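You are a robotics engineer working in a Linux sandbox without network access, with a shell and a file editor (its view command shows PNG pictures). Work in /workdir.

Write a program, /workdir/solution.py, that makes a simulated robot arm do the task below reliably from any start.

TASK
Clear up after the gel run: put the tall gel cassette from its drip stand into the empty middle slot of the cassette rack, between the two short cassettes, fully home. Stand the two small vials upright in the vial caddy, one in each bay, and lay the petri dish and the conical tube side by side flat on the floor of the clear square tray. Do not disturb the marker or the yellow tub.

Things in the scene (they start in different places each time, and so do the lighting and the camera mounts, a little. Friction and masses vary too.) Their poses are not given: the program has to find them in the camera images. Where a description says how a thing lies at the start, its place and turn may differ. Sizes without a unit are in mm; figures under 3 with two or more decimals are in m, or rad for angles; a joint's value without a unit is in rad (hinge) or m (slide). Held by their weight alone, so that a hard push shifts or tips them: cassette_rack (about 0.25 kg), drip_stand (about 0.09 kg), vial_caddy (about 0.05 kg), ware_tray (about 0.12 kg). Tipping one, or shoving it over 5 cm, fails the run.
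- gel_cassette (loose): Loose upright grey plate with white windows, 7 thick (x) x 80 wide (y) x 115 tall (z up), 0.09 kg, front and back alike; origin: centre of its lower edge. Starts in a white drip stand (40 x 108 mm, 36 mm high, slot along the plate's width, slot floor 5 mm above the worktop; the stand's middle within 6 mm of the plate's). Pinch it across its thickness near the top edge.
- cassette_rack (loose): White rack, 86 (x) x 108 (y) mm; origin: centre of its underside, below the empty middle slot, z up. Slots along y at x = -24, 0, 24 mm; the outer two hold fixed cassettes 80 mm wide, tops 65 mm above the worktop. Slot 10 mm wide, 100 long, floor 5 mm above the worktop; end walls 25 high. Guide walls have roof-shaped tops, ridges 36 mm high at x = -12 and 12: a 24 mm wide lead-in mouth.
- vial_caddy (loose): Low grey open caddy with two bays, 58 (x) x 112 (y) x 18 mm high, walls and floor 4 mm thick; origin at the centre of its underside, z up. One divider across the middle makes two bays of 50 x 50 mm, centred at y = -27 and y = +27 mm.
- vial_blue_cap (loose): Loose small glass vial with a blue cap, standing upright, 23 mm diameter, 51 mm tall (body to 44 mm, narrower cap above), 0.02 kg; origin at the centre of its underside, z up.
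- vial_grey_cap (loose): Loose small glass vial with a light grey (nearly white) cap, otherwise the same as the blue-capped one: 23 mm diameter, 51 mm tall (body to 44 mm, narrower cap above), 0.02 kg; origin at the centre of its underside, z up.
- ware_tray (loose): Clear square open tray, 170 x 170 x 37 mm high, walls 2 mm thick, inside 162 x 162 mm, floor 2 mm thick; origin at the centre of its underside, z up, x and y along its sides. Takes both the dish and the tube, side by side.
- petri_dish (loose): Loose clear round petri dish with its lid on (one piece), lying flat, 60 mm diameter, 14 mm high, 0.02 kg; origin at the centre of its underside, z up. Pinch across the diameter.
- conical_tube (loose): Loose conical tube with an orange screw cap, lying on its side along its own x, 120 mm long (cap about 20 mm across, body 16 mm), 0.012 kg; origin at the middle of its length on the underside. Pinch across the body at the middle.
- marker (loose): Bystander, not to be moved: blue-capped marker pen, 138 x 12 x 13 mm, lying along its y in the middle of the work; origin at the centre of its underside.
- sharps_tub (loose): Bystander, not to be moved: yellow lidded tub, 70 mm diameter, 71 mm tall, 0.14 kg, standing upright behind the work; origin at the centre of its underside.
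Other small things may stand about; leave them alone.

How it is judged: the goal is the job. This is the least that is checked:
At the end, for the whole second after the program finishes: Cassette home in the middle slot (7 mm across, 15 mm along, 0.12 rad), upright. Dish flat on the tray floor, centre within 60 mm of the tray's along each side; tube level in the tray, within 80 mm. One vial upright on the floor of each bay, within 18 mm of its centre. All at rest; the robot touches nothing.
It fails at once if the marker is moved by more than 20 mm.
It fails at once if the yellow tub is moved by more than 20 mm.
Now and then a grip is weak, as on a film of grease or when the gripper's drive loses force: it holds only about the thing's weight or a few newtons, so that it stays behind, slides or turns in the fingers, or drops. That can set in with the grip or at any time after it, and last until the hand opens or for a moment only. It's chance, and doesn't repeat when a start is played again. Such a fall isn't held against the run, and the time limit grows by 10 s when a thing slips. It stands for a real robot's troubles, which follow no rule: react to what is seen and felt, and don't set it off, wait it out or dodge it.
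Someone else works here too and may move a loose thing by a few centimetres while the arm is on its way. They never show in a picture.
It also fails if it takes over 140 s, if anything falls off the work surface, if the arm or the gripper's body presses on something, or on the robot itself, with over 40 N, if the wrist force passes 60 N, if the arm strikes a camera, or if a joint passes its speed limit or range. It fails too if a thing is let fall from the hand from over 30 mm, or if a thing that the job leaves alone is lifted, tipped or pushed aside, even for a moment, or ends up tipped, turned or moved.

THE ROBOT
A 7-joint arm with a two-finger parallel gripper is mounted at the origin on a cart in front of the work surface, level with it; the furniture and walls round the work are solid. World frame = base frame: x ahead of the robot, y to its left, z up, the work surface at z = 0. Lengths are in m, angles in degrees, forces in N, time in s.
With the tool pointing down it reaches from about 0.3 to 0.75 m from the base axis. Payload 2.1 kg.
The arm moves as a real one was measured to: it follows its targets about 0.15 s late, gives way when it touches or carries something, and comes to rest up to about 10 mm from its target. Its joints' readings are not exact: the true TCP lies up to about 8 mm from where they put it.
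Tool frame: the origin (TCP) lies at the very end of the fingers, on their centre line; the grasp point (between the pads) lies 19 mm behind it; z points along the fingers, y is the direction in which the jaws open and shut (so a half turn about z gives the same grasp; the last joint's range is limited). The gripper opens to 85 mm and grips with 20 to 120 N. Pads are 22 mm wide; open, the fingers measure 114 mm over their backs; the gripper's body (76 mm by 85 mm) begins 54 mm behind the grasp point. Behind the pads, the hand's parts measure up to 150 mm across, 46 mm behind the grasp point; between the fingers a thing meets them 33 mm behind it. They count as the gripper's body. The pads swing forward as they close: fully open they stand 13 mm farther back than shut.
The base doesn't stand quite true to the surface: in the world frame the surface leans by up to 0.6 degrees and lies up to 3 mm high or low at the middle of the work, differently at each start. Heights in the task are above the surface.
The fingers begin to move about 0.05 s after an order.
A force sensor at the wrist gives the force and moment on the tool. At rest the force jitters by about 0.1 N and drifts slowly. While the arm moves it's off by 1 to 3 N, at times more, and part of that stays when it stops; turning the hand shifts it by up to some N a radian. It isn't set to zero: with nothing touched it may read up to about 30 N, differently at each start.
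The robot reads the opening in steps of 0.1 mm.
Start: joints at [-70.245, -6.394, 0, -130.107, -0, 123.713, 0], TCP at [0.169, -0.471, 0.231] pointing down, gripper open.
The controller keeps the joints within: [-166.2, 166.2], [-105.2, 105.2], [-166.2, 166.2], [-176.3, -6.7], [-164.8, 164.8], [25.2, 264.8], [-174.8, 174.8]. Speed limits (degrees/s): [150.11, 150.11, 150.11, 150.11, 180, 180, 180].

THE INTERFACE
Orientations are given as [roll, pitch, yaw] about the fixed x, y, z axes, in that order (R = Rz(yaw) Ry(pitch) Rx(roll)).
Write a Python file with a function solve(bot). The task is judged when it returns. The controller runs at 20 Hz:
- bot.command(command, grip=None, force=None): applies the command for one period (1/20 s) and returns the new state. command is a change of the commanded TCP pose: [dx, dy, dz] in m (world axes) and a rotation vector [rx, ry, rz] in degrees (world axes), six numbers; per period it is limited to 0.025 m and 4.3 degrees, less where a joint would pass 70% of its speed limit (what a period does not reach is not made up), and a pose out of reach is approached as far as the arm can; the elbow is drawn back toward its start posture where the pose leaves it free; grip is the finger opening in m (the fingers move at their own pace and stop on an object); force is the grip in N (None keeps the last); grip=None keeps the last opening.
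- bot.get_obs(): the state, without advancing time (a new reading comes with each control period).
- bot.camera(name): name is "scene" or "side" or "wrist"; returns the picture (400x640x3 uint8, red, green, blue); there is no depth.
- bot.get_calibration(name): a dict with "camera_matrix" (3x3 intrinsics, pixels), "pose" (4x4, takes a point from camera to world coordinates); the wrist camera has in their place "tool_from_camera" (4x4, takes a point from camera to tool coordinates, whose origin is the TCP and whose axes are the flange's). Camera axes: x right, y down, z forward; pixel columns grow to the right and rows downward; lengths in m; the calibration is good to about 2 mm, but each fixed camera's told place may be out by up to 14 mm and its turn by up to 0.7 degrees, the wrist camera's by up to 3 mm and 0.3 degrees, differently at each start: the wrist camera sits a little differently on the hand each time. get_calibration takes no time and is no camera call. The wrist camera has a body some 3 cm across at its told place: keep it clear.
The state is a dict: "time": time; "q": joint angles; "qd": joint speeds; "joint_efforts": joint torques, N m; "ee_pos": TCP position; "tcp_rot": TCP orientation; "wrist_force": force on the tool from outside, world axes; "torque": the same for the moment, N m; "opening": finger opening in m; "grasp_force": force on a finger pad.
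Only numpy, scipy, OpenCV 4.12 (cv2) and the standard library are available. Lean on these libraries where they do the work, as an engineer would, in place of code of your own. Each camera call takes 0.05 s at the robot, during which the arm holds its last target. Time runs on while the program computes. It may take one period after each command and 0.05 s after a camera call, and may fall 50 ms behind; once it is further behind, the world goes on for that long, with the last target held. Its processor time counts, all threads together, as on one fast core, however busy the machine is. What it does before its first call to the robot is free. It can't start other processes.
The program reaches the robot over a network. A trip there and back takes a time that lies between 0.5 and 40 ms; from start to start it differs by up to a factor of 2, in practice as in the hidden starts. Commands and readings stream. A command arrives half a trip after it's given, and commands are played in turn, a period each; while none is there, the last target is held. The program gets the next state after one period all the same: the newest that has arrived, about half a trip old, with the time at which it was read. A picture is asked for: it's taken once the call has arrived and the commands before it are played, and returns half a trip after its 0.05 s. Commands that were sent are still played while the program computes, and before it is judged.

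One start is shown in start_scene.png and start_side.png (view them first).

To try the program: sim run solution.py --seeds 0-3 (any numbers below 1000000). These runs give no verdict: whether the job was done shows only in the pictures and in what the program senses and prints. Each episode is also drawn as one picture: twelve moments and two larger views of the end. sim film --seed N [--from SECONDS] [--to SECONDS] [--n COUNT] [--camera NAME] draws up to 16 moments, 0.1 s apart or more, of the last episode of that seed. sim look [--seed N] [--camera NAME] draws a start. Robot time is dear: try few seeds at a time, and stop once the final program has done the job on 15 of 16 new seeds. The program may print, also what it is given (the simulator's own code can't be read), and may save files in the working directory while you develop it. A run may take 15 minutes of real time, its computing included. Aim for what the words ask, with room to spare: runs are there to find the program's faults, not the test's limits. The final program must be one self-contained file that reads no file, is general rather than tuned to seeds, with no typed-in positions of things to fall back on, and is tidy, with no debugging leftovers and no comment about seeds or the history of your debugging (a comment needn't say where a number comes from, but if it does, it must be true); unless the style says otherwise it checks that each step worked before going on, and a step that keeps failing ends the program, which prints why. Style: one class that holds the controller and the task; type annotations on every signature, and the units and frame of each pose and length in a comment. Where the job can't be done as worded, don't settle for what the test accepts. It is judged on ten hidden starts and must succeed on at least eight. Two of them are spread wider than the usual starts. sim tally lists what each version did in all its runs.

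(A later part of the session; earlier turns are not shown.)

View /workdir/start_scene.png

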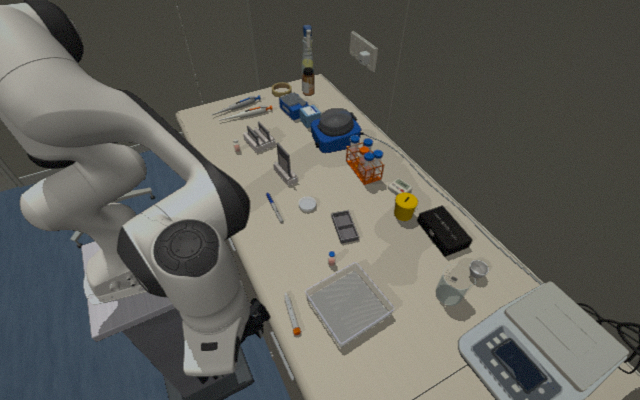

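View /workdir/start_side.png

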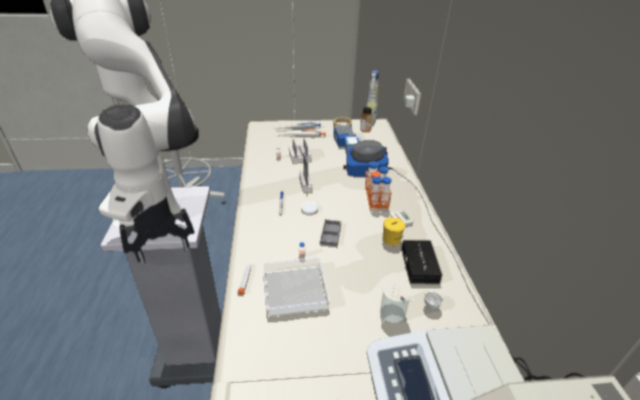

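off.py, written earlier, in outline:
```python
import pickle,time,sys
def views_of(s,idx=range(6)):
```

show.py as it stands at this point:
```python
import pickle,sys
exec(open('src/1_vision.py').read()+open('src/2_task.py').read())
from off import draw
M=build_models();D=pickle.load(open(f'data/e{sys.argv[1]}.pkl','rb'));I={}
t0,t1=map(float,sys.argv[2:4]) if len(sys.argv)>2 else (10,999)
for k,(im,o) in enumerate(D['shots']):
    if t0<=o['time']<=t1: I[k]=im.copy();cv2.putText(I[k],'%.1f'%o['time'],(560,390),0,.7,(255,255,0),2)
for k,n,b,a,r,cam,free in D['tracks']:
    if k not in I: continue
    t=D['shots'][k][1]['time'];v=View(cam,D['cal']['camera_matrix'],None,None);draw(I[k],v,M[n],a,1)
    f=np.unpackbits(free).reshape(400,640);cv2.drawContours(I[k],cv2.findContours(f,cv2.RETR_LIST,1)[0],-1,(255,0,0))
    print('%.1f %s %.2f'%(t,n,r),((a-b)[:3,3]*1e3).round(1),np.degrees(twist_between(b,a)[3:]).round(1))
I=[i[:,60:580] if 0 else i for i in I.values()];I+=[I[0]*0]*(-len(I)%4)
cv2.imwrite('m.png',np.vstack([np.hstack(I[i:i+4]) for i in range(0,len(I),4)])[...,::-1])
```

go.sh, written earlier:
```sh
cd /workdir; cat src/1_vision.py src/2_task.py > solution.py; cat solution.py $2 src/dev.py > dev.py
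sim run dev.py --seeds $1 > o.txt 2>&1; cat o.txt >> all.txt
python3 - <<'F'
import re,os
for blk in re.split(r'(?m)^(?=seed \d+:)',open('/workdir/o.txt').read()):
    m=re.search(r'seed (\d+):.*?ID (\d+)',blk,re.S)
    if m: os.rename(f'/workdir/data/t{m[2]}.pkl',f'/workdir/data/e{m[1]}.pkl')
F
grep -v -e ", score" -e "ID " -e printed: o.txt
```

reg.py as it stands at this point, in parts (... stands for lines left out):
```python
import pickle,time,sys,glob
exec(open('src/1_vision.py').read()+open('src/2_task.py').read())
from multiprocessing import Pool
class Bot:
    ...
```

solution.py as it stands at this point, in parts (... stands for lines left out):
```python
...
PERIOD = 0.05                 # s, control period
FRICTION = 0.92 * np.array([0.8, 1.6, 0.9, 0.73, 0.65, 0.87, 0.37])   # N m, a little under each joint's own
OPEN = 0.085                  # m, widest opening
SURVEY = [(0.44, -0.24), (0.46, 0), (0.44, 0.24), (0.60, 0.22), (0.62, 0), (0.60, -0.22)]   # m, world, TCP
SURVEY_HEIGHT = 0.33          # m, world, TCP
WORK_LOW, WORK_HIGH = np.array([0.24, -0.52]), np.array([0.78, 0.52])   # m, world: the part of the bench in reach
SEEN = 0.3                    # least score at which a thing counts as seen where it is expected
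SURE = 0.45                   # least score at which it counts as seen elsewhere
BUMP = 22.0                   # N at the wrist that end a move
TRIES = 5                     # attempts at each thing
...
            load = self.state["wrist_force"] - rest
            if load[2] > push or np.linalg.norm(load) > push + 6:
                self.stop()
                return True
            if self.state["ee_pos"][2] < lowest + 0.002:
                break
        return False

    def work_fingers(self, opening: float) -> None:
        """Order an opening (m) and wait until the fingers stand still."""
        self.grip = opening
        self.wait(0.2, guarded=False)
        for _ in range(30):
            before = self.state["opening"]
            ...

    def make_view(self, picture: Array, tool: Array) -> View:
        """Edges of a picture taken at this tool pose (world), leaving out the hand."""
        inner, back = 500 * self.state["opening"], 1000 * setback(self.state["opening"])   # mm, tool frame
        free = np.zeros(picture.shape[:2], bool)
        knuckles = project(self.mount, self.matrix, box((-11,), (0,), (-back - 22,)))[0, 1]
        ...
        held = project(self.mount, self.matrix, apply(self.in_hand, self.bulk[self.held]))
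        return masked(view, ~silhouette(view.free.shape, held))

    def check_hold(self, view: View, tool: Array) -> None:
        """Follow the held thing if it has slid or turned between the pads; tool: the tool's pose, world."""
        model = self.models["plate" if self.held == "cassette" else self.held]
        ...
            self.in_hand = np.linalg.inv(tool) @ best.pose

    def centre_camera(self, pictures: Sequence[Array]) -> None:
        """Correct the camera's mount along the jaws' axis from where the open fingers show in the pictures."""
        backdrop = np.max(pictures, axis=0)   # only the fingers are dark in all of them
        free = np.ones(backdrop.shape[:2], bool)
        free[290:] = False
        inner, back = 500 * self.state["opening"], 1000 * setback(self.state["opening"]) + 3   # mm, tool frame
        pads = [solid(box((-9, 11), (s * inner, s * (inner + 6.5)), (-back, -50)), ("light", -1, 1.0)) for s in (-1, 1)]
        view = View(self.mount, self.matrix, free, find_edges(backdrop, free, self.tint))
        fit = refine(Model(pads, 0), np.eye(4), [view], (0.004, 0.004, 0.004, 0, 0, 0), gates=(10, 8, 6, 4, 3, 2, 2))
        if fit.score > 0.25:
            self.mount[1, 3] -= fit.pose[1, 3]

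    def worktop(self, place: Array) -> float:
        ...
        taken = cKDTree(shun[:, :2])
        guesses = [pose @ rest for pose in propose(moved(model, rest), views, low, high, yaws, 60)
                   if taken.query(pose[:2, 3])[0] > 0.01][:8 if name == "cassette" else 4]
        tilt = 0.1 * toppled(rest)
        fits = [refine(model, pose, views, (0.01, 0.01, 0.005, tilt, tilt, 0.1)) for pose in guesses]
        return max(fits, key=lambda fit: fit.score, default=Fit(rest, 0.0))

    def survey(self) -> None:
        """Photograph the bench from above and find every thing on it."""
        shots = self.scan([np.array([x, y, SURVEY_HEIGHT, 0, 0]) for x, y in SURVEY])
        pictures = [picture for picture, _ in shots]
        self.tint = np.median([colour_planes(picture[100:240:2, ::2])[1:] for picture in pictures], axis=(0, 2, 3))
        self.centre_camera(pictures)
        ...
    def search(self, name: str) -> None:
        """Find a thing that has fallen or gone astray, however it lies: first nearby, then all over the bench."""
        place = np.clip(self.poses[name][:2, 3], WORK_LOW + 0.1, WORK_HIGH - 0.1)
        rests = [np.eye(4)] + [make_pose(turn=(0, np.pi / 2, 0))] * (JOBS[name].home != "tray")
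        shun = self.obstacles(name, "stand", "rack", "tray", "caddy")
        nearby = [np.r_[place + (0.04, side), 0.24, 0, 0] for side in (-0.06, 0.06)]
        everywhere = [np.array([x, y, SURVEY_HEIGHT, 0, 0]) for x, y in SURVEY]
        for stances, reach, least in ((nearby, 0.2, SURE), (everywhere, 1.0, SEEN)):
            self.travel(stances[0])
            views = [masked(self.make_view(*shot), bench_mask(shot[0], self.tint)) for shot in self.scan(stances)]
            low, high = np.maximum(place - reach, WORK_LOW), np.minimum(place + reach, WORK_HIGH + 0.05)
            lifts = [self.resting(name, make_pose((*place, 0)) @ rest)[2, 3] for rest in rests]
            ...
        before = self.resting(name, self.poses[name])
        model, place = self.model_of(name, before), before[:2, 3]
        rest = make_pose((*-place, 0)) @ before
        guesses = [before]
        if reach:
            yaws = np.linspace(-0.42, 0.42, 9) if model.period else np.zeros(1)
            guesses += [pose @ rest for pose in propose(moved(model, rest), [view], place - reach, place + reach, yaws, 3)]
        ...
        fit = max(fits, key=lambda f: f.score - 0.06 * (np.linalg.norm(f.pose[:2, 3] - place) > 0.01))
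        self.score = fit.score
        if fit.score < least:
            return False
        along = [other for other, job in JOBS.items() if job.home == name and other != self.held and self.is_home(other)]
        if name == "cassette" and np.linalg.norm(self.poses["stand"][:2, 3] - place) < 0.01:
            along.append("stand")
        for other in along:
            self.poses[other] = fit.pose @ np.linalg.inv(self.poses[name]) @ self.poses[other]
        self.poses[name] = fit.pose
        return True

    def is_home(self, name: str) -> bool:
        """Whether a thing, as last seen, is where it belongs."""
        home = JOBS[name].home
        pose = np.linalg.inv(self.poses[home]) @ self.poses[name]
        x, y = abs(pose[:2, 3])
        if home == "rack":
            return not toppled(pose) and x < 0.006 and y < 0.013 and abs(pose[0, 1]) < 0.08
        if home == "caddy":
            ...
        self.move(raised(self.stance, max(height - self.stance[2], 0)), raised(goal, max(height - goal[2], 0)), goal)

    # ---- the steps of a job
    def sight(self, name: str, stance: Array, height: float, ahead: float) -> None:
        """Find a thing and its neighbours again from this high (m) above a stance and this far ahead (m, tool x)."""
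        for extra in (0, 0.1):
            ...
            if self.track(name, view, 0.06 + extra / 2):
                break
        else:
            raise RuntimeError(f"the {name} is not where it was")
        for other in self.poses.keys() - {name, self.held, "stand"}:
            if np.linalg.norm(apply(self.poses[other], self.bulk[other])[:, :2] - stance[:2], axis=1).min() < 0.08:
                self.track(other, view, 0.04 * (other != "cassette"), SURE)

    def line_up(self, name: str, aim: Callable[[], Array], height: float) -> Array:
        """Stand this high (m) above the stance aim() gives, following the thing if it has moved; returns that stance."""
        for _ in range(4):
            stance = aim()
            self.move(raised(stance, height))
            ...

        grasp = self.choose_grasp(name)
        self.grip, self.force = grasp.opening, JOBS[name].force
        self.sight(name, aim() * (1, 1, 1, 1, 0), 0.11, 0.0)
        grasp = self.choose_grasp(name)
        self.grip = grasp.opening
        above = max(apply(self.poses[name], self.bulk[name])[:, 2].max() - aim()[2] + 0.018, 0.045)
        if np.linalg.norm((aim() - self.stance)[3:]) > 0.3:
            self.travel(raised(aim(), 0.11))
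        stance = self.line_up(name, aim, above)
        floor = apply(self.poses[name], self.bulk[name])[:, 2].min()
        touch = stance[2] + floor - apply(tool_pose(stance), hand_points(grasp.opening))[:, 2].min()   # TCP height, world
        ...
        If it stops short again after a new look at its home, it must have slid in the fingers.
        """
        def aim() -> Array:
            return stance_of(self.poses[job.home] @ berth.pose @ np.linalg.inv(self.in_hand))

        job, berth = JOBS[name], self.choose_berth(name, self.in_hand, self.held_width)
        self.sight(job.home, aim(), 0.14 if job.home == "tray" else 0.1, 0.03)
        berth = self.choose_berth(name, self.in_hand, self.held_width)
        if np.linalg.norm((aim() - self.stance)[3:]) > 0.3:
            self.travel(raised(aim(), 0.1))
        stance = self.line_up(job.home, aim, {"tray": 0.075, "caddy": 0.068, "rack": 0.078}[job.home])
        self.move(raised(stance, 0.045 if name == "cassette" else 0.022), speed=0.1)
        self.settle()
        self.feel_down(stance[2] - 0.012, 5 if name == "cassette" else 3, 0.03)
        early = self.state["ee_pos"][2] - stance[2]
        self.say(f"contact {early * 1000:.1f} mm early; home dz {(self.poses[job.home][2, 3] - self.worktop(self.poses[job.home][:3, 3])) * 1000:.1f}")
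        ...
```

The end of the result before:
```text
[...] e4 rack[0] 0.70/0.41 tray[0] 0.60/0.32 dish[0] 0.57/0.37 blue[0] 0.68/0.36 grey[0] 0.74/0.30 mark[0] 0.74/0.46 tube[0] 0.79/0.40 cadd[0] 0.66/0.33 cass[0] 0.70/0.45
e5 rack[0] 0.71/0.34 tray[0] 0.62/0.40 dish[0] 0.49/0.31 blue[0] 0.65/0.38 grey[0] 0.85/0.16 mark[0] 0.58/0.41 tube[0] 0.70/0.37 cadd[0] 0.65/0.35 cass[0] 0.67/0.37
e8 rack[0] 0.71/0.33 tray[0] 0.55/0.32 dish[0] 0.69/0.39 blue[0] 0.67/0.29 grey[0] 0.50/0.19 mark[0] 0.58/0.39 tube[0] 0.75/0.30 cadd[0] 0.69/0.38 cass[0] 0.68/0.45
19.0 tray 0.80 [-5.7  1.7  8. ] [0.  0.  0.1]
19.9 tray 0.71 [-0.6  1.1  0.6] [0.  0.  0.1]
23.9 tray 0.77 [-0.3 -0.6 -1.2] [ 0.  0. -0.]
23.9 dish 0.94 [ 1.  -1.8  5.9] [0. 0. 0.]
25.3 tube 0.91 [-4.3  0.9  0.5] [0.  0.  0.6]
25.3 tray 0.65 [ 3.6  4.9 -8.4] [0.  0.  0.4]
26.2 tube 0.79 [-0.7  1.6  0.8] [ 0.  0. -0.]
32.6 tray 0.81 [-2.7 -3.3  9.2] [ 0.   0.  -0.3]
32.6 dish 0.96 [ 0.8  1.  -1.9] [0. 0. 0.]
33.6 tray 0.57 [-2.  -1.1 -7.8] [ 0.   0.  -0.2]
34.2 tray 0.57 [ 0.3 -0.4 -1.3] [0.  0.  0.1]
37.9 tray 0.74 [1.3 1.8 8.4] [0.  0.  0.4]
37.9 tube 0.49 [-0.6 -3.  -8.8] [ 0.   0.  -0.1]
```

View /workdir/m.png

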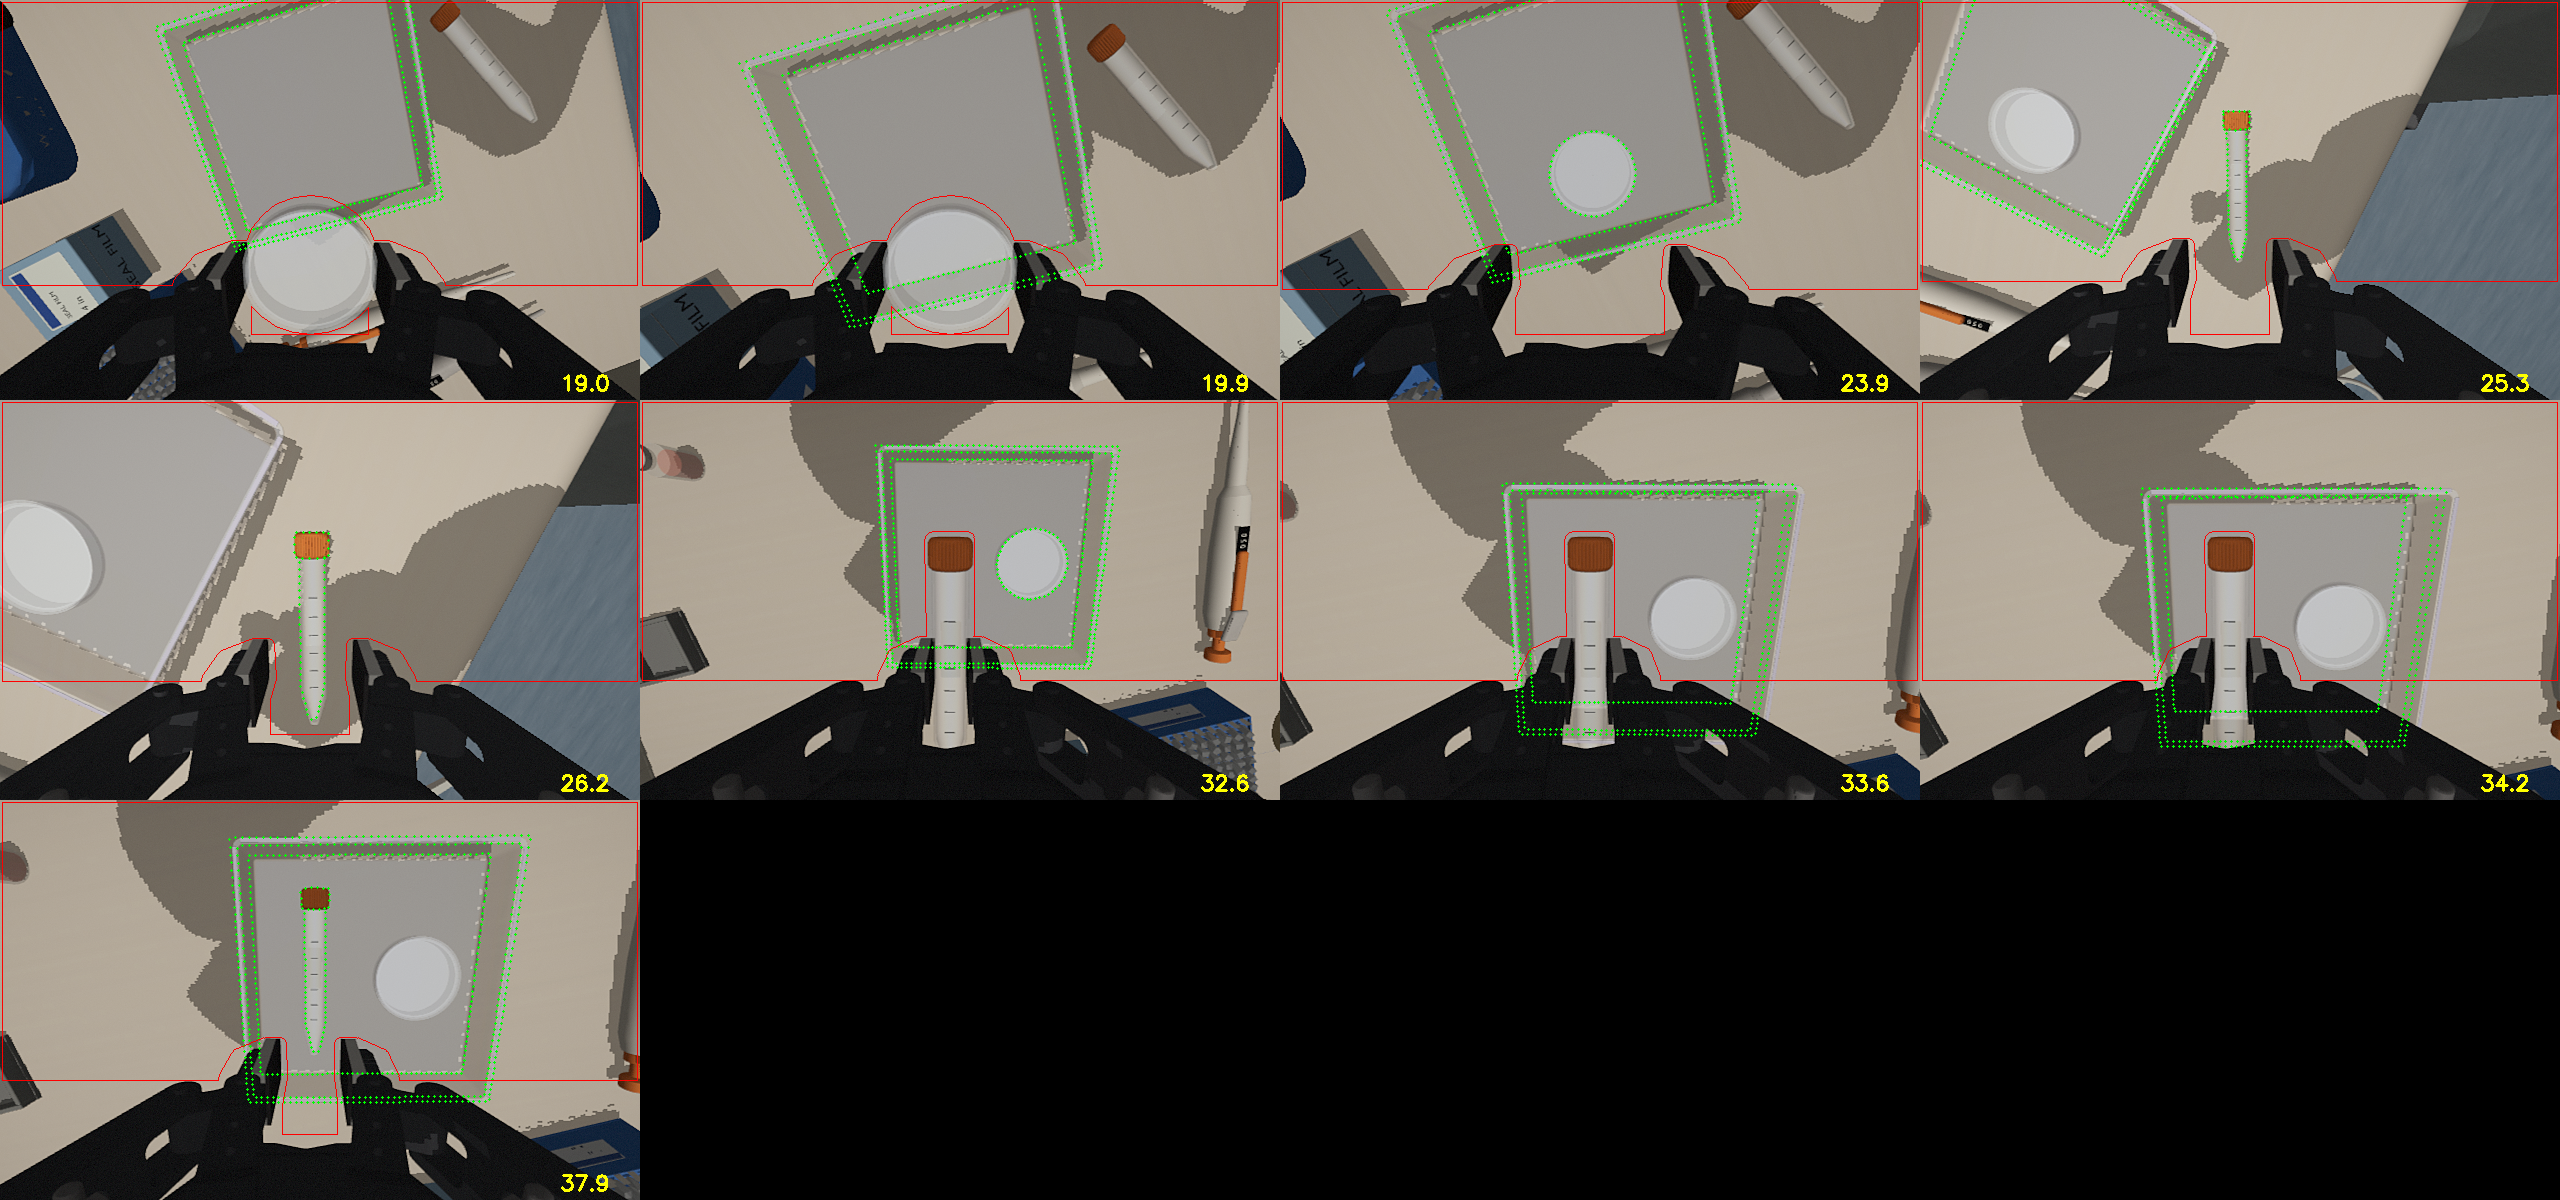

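```bash
cd /workdir; python3 - <<'E'
s=open('src/2_task.py').read()
def rep(a,b):
    global s
    assert a in s,a
    s=s.replace(a,b)
rep('1000 * setback(self.state["opening"]) + 3 ','1000 * setback(self.state["opening"]) ')
rep("solid(box((-9, 11), (s * inner","solid(box((-11, 11), (s * inner")
rep("self.mount[1, 3] -= fit.pose[1, 3]","self.mount[1:3, 3] -= fit.pose[1:3, 3]")
rep("mount along the jaws' axis from","mount along the tool's y and z from")
open('src/2_task.py','w').write(s)
E
cat > v6.py <<'E'
import sys
src=open('reg.py').read();exec(src[:src.index('def job')])
from off import draw
t=ClearUp(Bot(sys.argv[1]));t.move=t.wait=lambda *a,**k:None;det=t.detect;V=[]
def d(n,views,*a): V[:]=views;return det(n,views,*a)
t.detect=d;t.survey();out=[];n=sys.argv[2]
for v,(im,_) in zip(V,t.bot.D['shots']):
    im=cv2.resize(im[:340],None,fx=2,fy=2,interpolation=cv2.INTER_CUBIC);draw(im,v,t.models[n],t.poses[n]);out.append(im)
cv2.imwrite('m.png',np.vstack([np.hstack(out[i:i+2]) for i in (0,2,4)])[...,::-1])
E
python3 v6.py data/a6.pkl cassette
```

View /workdir/m.png

```text
   7.7 s  rack at [ 0.595 -0.34   0.004], score 0.77
   7.7 s  tray at [0.565 0.005 0.001], score 0.56
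   7.7 s  dish at [ 0.421  0.243 -0.003], score 0.55
   7.7 s  blue vial at [ 0.428 -0.186  0.001], score 0.69
   7.7 s  grey vial at [ 0.424 -0.292  0.004], score 0.71
   7.7 s  marker at [ 0.39   0.011 -0.001], score 0.82
   7.7 s  tube at [ 0.432  0.372 -0.005], score 0.75
   7.7 s  caddy at [ 0.613 -0.183  0.003], score 0.65
   7.7 s  cassette at [0.58  0.416 0.007], score 0.44
```

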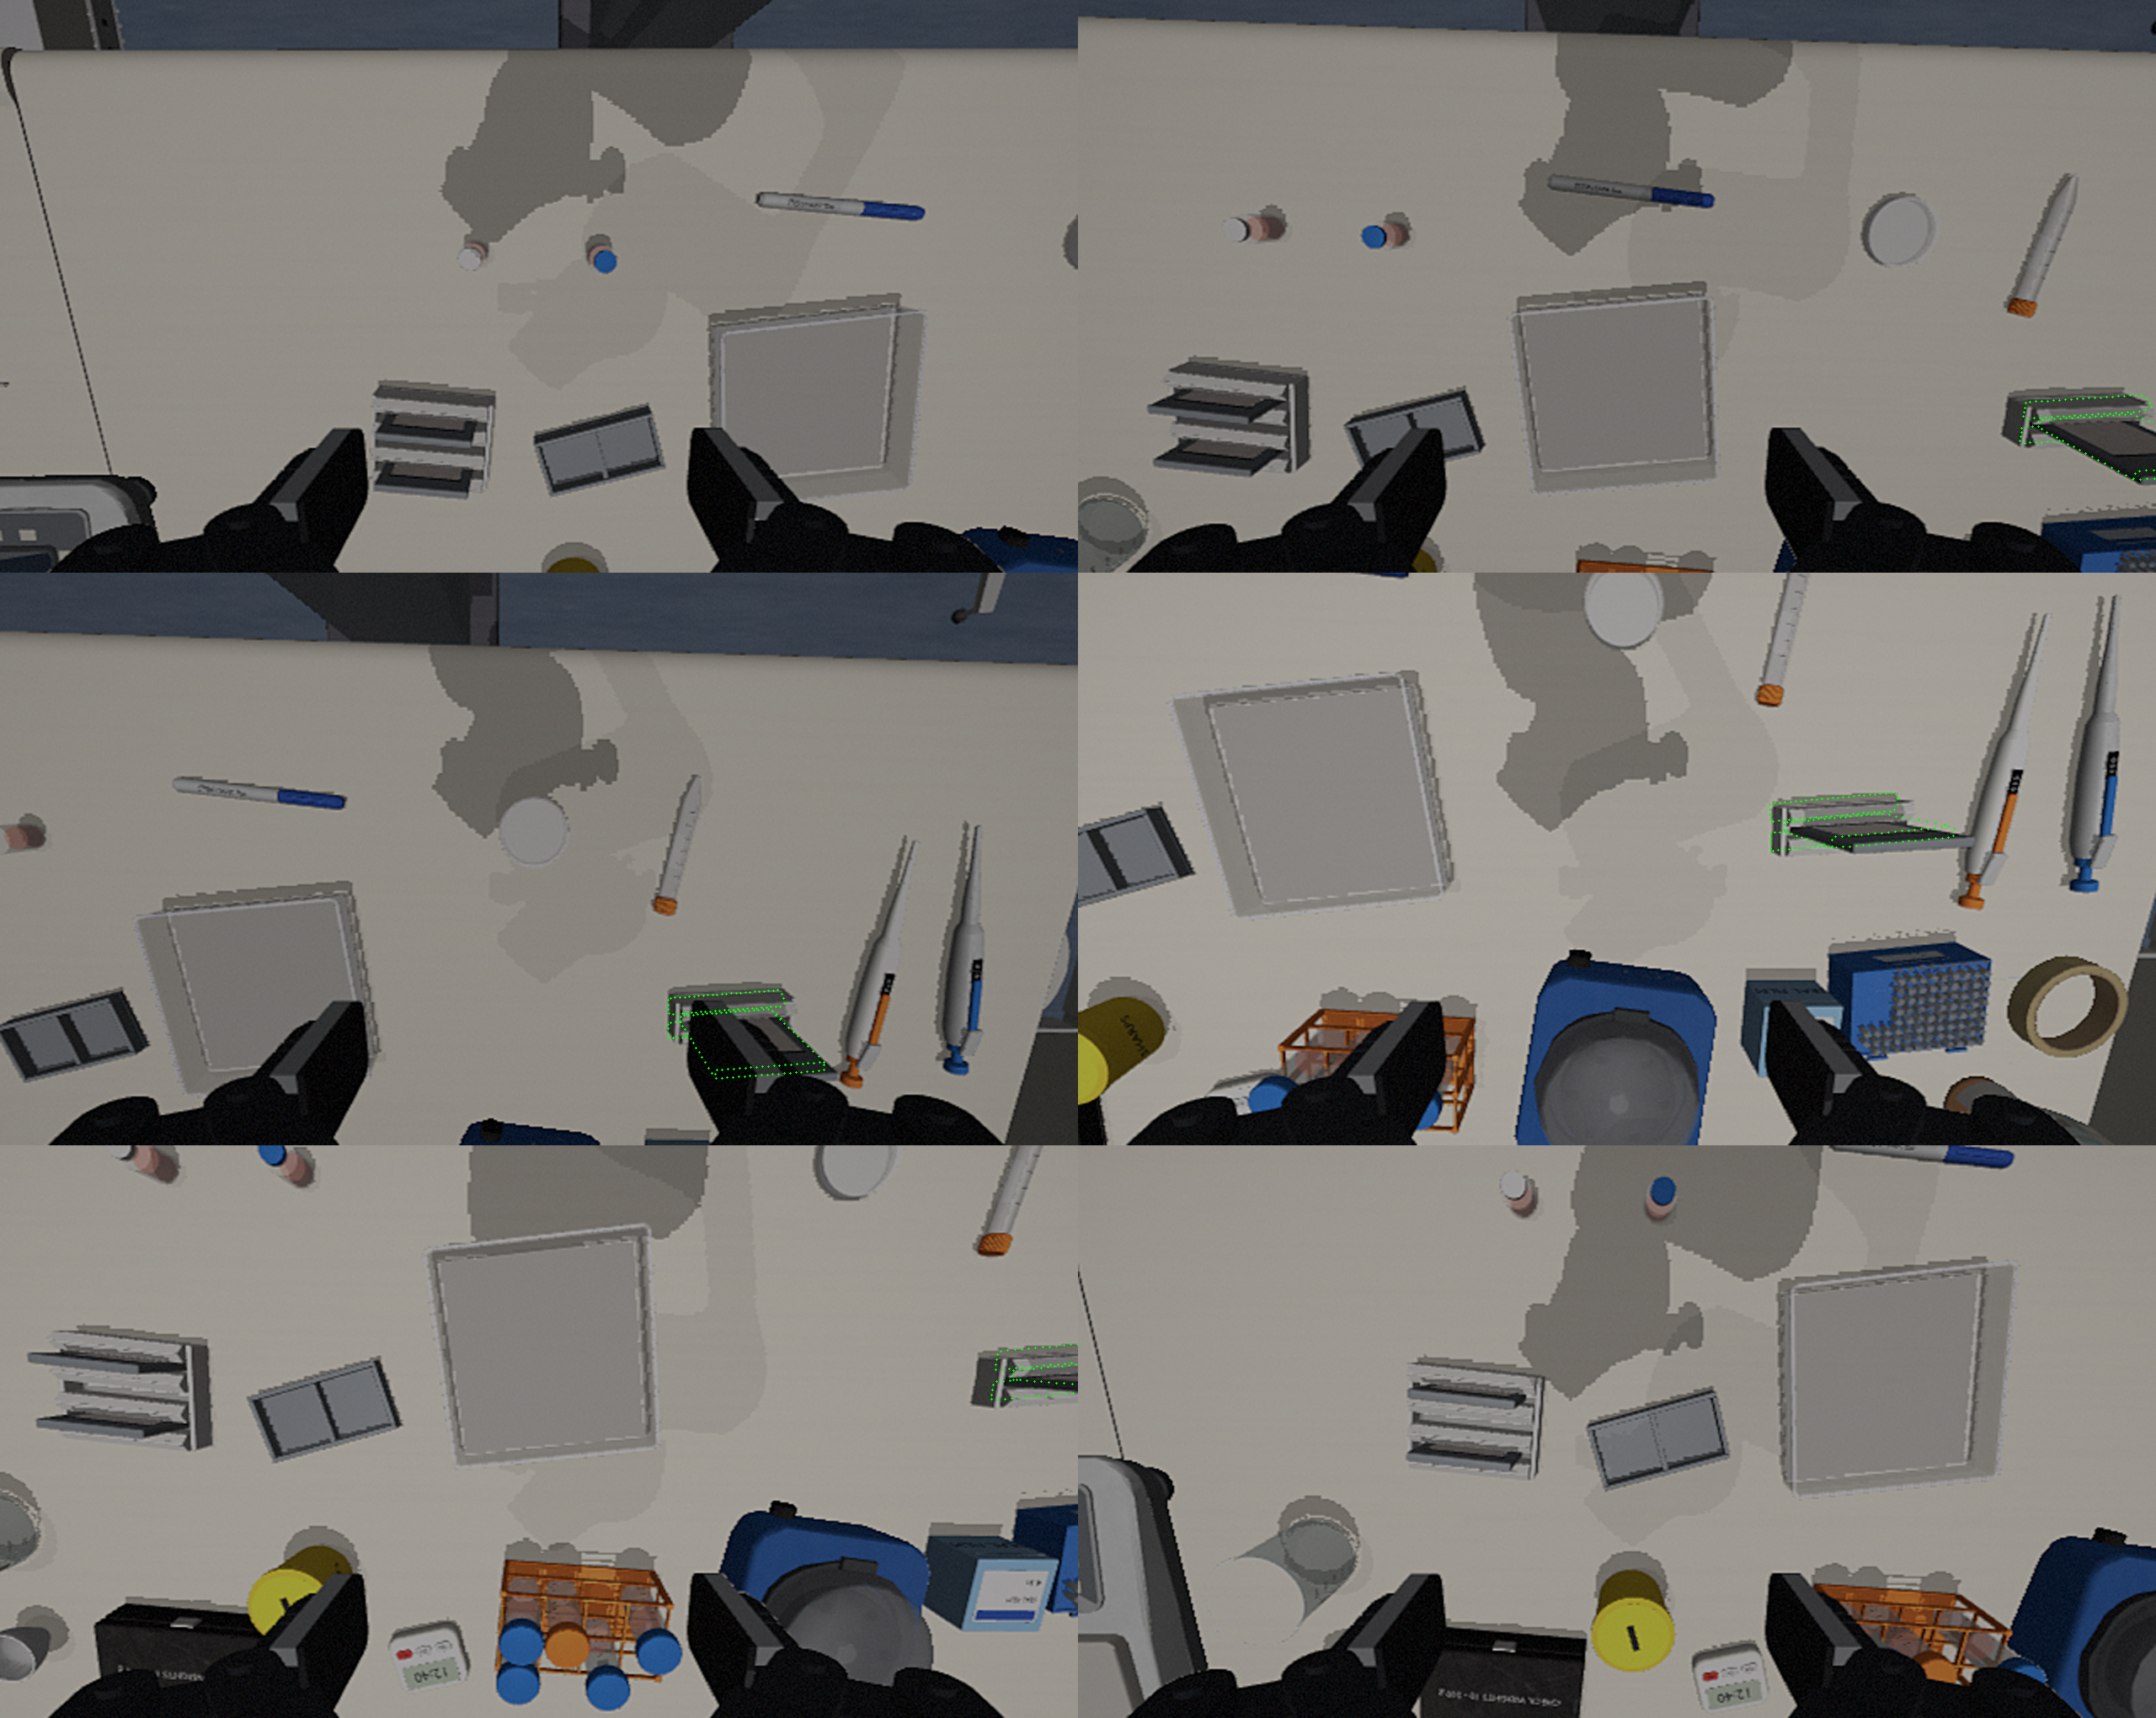

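```bash
cd /workdir; python3 - <<'E'
s=open('src/2_task.py').read()
def rep(a,b):
    global s
    assert a in s,a
    s=s.replace(a,b)
rep("[(0.44, -0.24), (0.46, 0), (0.44, 0.24), (0.60, 0.22), (0.62, 0), (0.60, -0.22)]","[(0.44, -0.28), (0.46, 0), (0.44, 0.28), (0.59, 0.28), (0.62, 0), (0.59, -0.28)]")
rep("SEEN = 0.3  ","SEEN = 0.38 ");rep("SURE = 0.45","SURE = 0.5 ")
rep('''        tilt = 0.1 * toppled(rest)
        fits = [refine(model, pose, views, (0.01, 0.01, 0.005, tilt, tilt, 0.1)) for pose in guesses]
        return max(fits, key=lambda fit: fit.score, default=Fit(rest, 0.0))
''','''        tilt = 0.1 * toppled(rest)
        spread = (0.01, 0.01, 0.005, tilt, tilt, 0.1)
        fits = sorted((refine(model, pose, views, spread) for pose in guesses), key=lambda fit: -fit.score)
        if fits and fits[0].score < 0.55:   # perhaps caught on a neighbouring edge
            fits += [refine(model, make_pose((x, y, 0)) @ fit.pose, views, spread)
                     for fit in fits[:2] for x in (-0.005, 0.005) for y in (-0.005, 0.005)]
        return max(fits, key=lambda fit: fit.score, default=Fit(rest, 0.0))
''')
a=s.index("    def look(");b=s.index("    def check_hold")
s=s[:a]+'''    def without_held(self, view: View) -> View:
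        """The view without the thing in the hand."""
        if not self.held:
            return view
        held = project(self.mount, self.matrix, apply(self.in_hand, self.bulk[self.held]))
        return masked(view, ~silhouette(view.free.shape, held))

    def look(self) -> View:
        """A view from where the hand is. What it holds is checked in it and then left out."""
        picture, tool = self.snap()
        view = self.make_view(picture, tool)
        if self.held:
            self.check_hold(view, tool)
        return self.without_held(view)

'''+s[b:]
rep('''* (JOBS[name].home != "tray")
        shun = self.obstacles(name, "stand", "rack", "tray", "caddy")''','''* (name in JOBS and JOBS[name].home != "tray")
        shun = self.obstacles(*((name, "stand", "rack", "tray", "caddy") if name in JOBS else (name, *JOBS)))
        if name == "cassette":   # the short cassettes look much like it
            shun = np.vstack([shun, apply(self.poses["rack"], filled((-24, 24), (-40, 40), (0,), 48)[:0])])''')
rep('''        if name == "cassette":   # the short cassettes look much like it
            shun = np.vstack([shun, apply(self.poses["rack"], filled((-24, 24), (-40, 40), (0,), 48)[:0])])\n''','')
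rep("views = [masked(self.make_view(*shot), bench_mask(shot[0], self.tint)) for shot in self.scan(stances)]",
"views = [self.without_held(masked(self.make_view(picture, tool), bench_mask(picture, self.tint)))\n                     for picture, tool in self.scan(stances)]")
rep("        guesses = [before]\n","        guesses = [self.poses[name]]\n")
rep('''            return stance_of(self.poses[job.home] @ berth.pose @ np.linalg.inv(self.in_hand))''','''            return stance_of(self.resting(job.home, self.poses[job.home]) @ berth.pose @ np.linalg.inv(self.in_hand))''')
rep('''        self.sight(job.home, aim(), 0.14 if job.home == "tray" else 0.1, 0.03)
''','''        if not self.sight(job.home, aim(), 0.14 if job.home == "tray" else 0.1, 0.03):
            self.search(job.home)
''')
rep('''        if np.linalg.norm((aim() - self.stance)[3:]) > 0.3:
            self.travel(raised(aim(), 0.1))
''','''        self.approach(aim())
''')
rep('''        if np.linalg.norm((aim() - self.stance)[3:]) > 0.3:
            self.travel(raised(aim(), 0.11))
''','''        self.approach(aim())
''')
rep('''        self.sight(name, aim() * (1, 1, 1, 1, 0), 0.11, 0.0)
''','''        if not self.sight(name, aim() * (1, 1, 1, 1, 0), 0.11, 0.0):
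            raise RuntimeError(f"the {name} is not where it was")
''')
rep("ahead: float) -> None:","ahead: float) -> bool:")
rep('''        else:
            raise RuntimeError(f"the {name} is not where it was")
        for other''','''        else:
            return False
        for other''')
rep('''SURE)

    def line_up''','''SURE)
        return True

    def approach(self, stance: Array) -> None:
        """Come above a stance, unless the hand is nearly there already."""
        if np.linalg.norm((stance - self.stance)[:2]) > 0.045 or np.linalg.norm((stance - self.stance)[3:]) > 0.3:
            self.travel(raised(stance, 0.1))

    def line_up''')
rep("self.feel_down(stance[2] - 0.012, 5","self.feel_down(stance[2] - 0.03, 5")
open('src/2_task.py','w').write(s)
E
python3 show.py 15 64 80 >/dev/null; bash go.sh 6,16,18,19
```

View /workdir/m.png

```text
seed 6: ran (84.73 s, 4.62 s of it while the program computed)
  peaks (forces smoothed over 0.04 s; joint_speed as a share of its limit): {'wrist_N': 11.78, 'joint_speed': 0.49}
      16.8 s  touch 5.6
      22.8 s  contact 4.0 mm early; home dz 3.6
      24.6 s  dish 0.97 [34.5 -1.2 -0.4]
      29.2 s  touch 3.2
      35.6 s  contact 4.0 mm early; home dz 3.5
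      37.4 s  tube 0.81 [-34.7   0.9  -0.4]
      47.2 s  contact 0.4 mm early; home dz 2.1
      49.0 s  blue vial 0.84 [ -1.4 -27.3   3.1]
      58.7 s  contact -0.3 mm early; home dz 1.6
      60.5 s  grey vial 0.68 [-1.1 25.6  2.3]
      67.4 s  the grip on the cassette is weak
      81.4 s  contact 0.5 mm early; home dz 2.4
      83.3 s  cassette 0.81 [ 0.2 -1.5  2.2]
seed 16: ran (81.1 s, 4.46 s of it while the program computed)
  peaks (forces smoothed over 0.04 s; joint_speed as a share of its limit): {'wrist_N': 14.06, 'joint_speed': 0.49}; upsets: ['cassette_rack was moved 20 mm at 25.5 s']
      15.8 s  touch 1.3
      21.9 s  contact 3.8 mm early; home dz 3.5
      23.7 s  dish 0.98 [35.5 -1.5 -0.3]
      29.3 s  touch 4.5
      33.8 s  hold tube 0.48 0.60 [ 0.001  0.    -0.003  0.     0.2   -0.   ]
      34.9 s  hold tube 0.47 0.57 [ 0.001  0.    -0.002  0.     0.208 -0.001]
      36.7 s  contact 3.8 mm early; home dz 3.8
      38.5 s  tube 0.68 [-34.2   2.7  -2. ]
      50.2 s  contact -1.5 mm early; home dz 1.5
      52.1 s  blue vial 0.96 [  0.6 -24.8   2.4]
      59.3 s  hold grey vial 0.53 0.66 [-0.    -0.     0.003  0.001 -0.004  0.   ]
      62.1 s  contact -0.6 mm early; home dz 0.7
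      63.9 s  grey vial 0.64 [-0.6 28.9  3.2]
      77.8 s  contact -1.5 mm early; home dz 2.6
      79.7 s  cassette 0.79 [-0.4  1.   2.9]
seed 18: ran (81.01 s, 4.83 s of it while the program computed)
  peaks (forces smoothed over 0.04 s; joint_speed as a share of its limit): {'wrist_N': 12.94, 'joint_speed': 0.45}; upsets: ['cassette_rack was moved 35 mm at 13.7 s']
      16.6 s  touch 0.6
      20.1 s  hold dish 0.42 0.71 [-0.     0.     0.001  0.    -0.148  0.   ]
      20.1 s  the dish has shifted in the fingers
      21.1 s  the tray is not to be seen from close by
      25.1 s  contact 11.3 mm early; home dz 7.7
      28.4 s  dish 0.85 [ -3.6 -38.8  -2. ]
      38.5 s  contact 0.2 mm early; home dz 1.2
      40.3 s  blue vial 0.90 [ 0.5 26.1  3.6]
      49.6 s  contact 0.6 mm early; home dz 1.2
      51.4 s  grey vial 0.67 [  0.3 -27.5   2.7]
      62.9 s  contact 2.5 mm early; home dz 4.1
      64.8 s  cassette 0.51 [1.2 1.2 1.4]
      72.0 s  touch 4.3
      77.7 s  contact 5.4 mm early; home dz 5.4
      79.5 s  tube 0.87 [-0.7 32.5 -2.3]
seed 19: ran (78.15 s, 4.47 s of it while the program computed)
  peaks (forces smoothed over 0.04 s; joint_speed as a share of its limit): {'wrist_N': 15.18, 'joint_speed': 0.55}
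      17.1 s  touch 1.6
      23.2 s  contact 3.9 mm early; home dz 3.8
      25.0 s  dish 0.98 [ -2.6 -37.   -0.2]
      29.5 s  touch 1.2
      32.7 s  hold tube 0.37 0.50 [ 0.002 -0.    -0.001 -0.     0.226  0.   ]
      33.8 s  hold tube 0.38 0.53 [ 0.002 -0.    -0.002 -0.     0.227  0.   ]
      35.6 s  contact 4.0 mm early; home dz 5.9
      37.4 s  tube 0.47 [-1.8 33.5 -4. ]
      37.8 s  tube 0.47 [-1.9 33.5 -4.7]
      49.3 s  contact 4.8 mm early; home dz 3.6
      51.1 s  blue vial 0.90 [ -0.4 -26.8   2.9]
      61.7 s  contact 5.2 mm early; home dz 3.7
      63.5 s  grey vial 0.68 [-1.6 29.4  2.4]
      74.8 s  contact 2.0 mm early; home dz 1.2
      76.7 s  cassette 0.60 [-0.   1.1  4.1]
seed 6 drawn, picture: /workdir/pics/film_31_6.png
seed 16 drawn, picture: /workdir/pics/film_31_16.png
seed 18 drawn, picture: /workdir/pics/film_31_18.png
seed 19 drawn, picture: /workdir/pics/film_31_19.png
4 run
```

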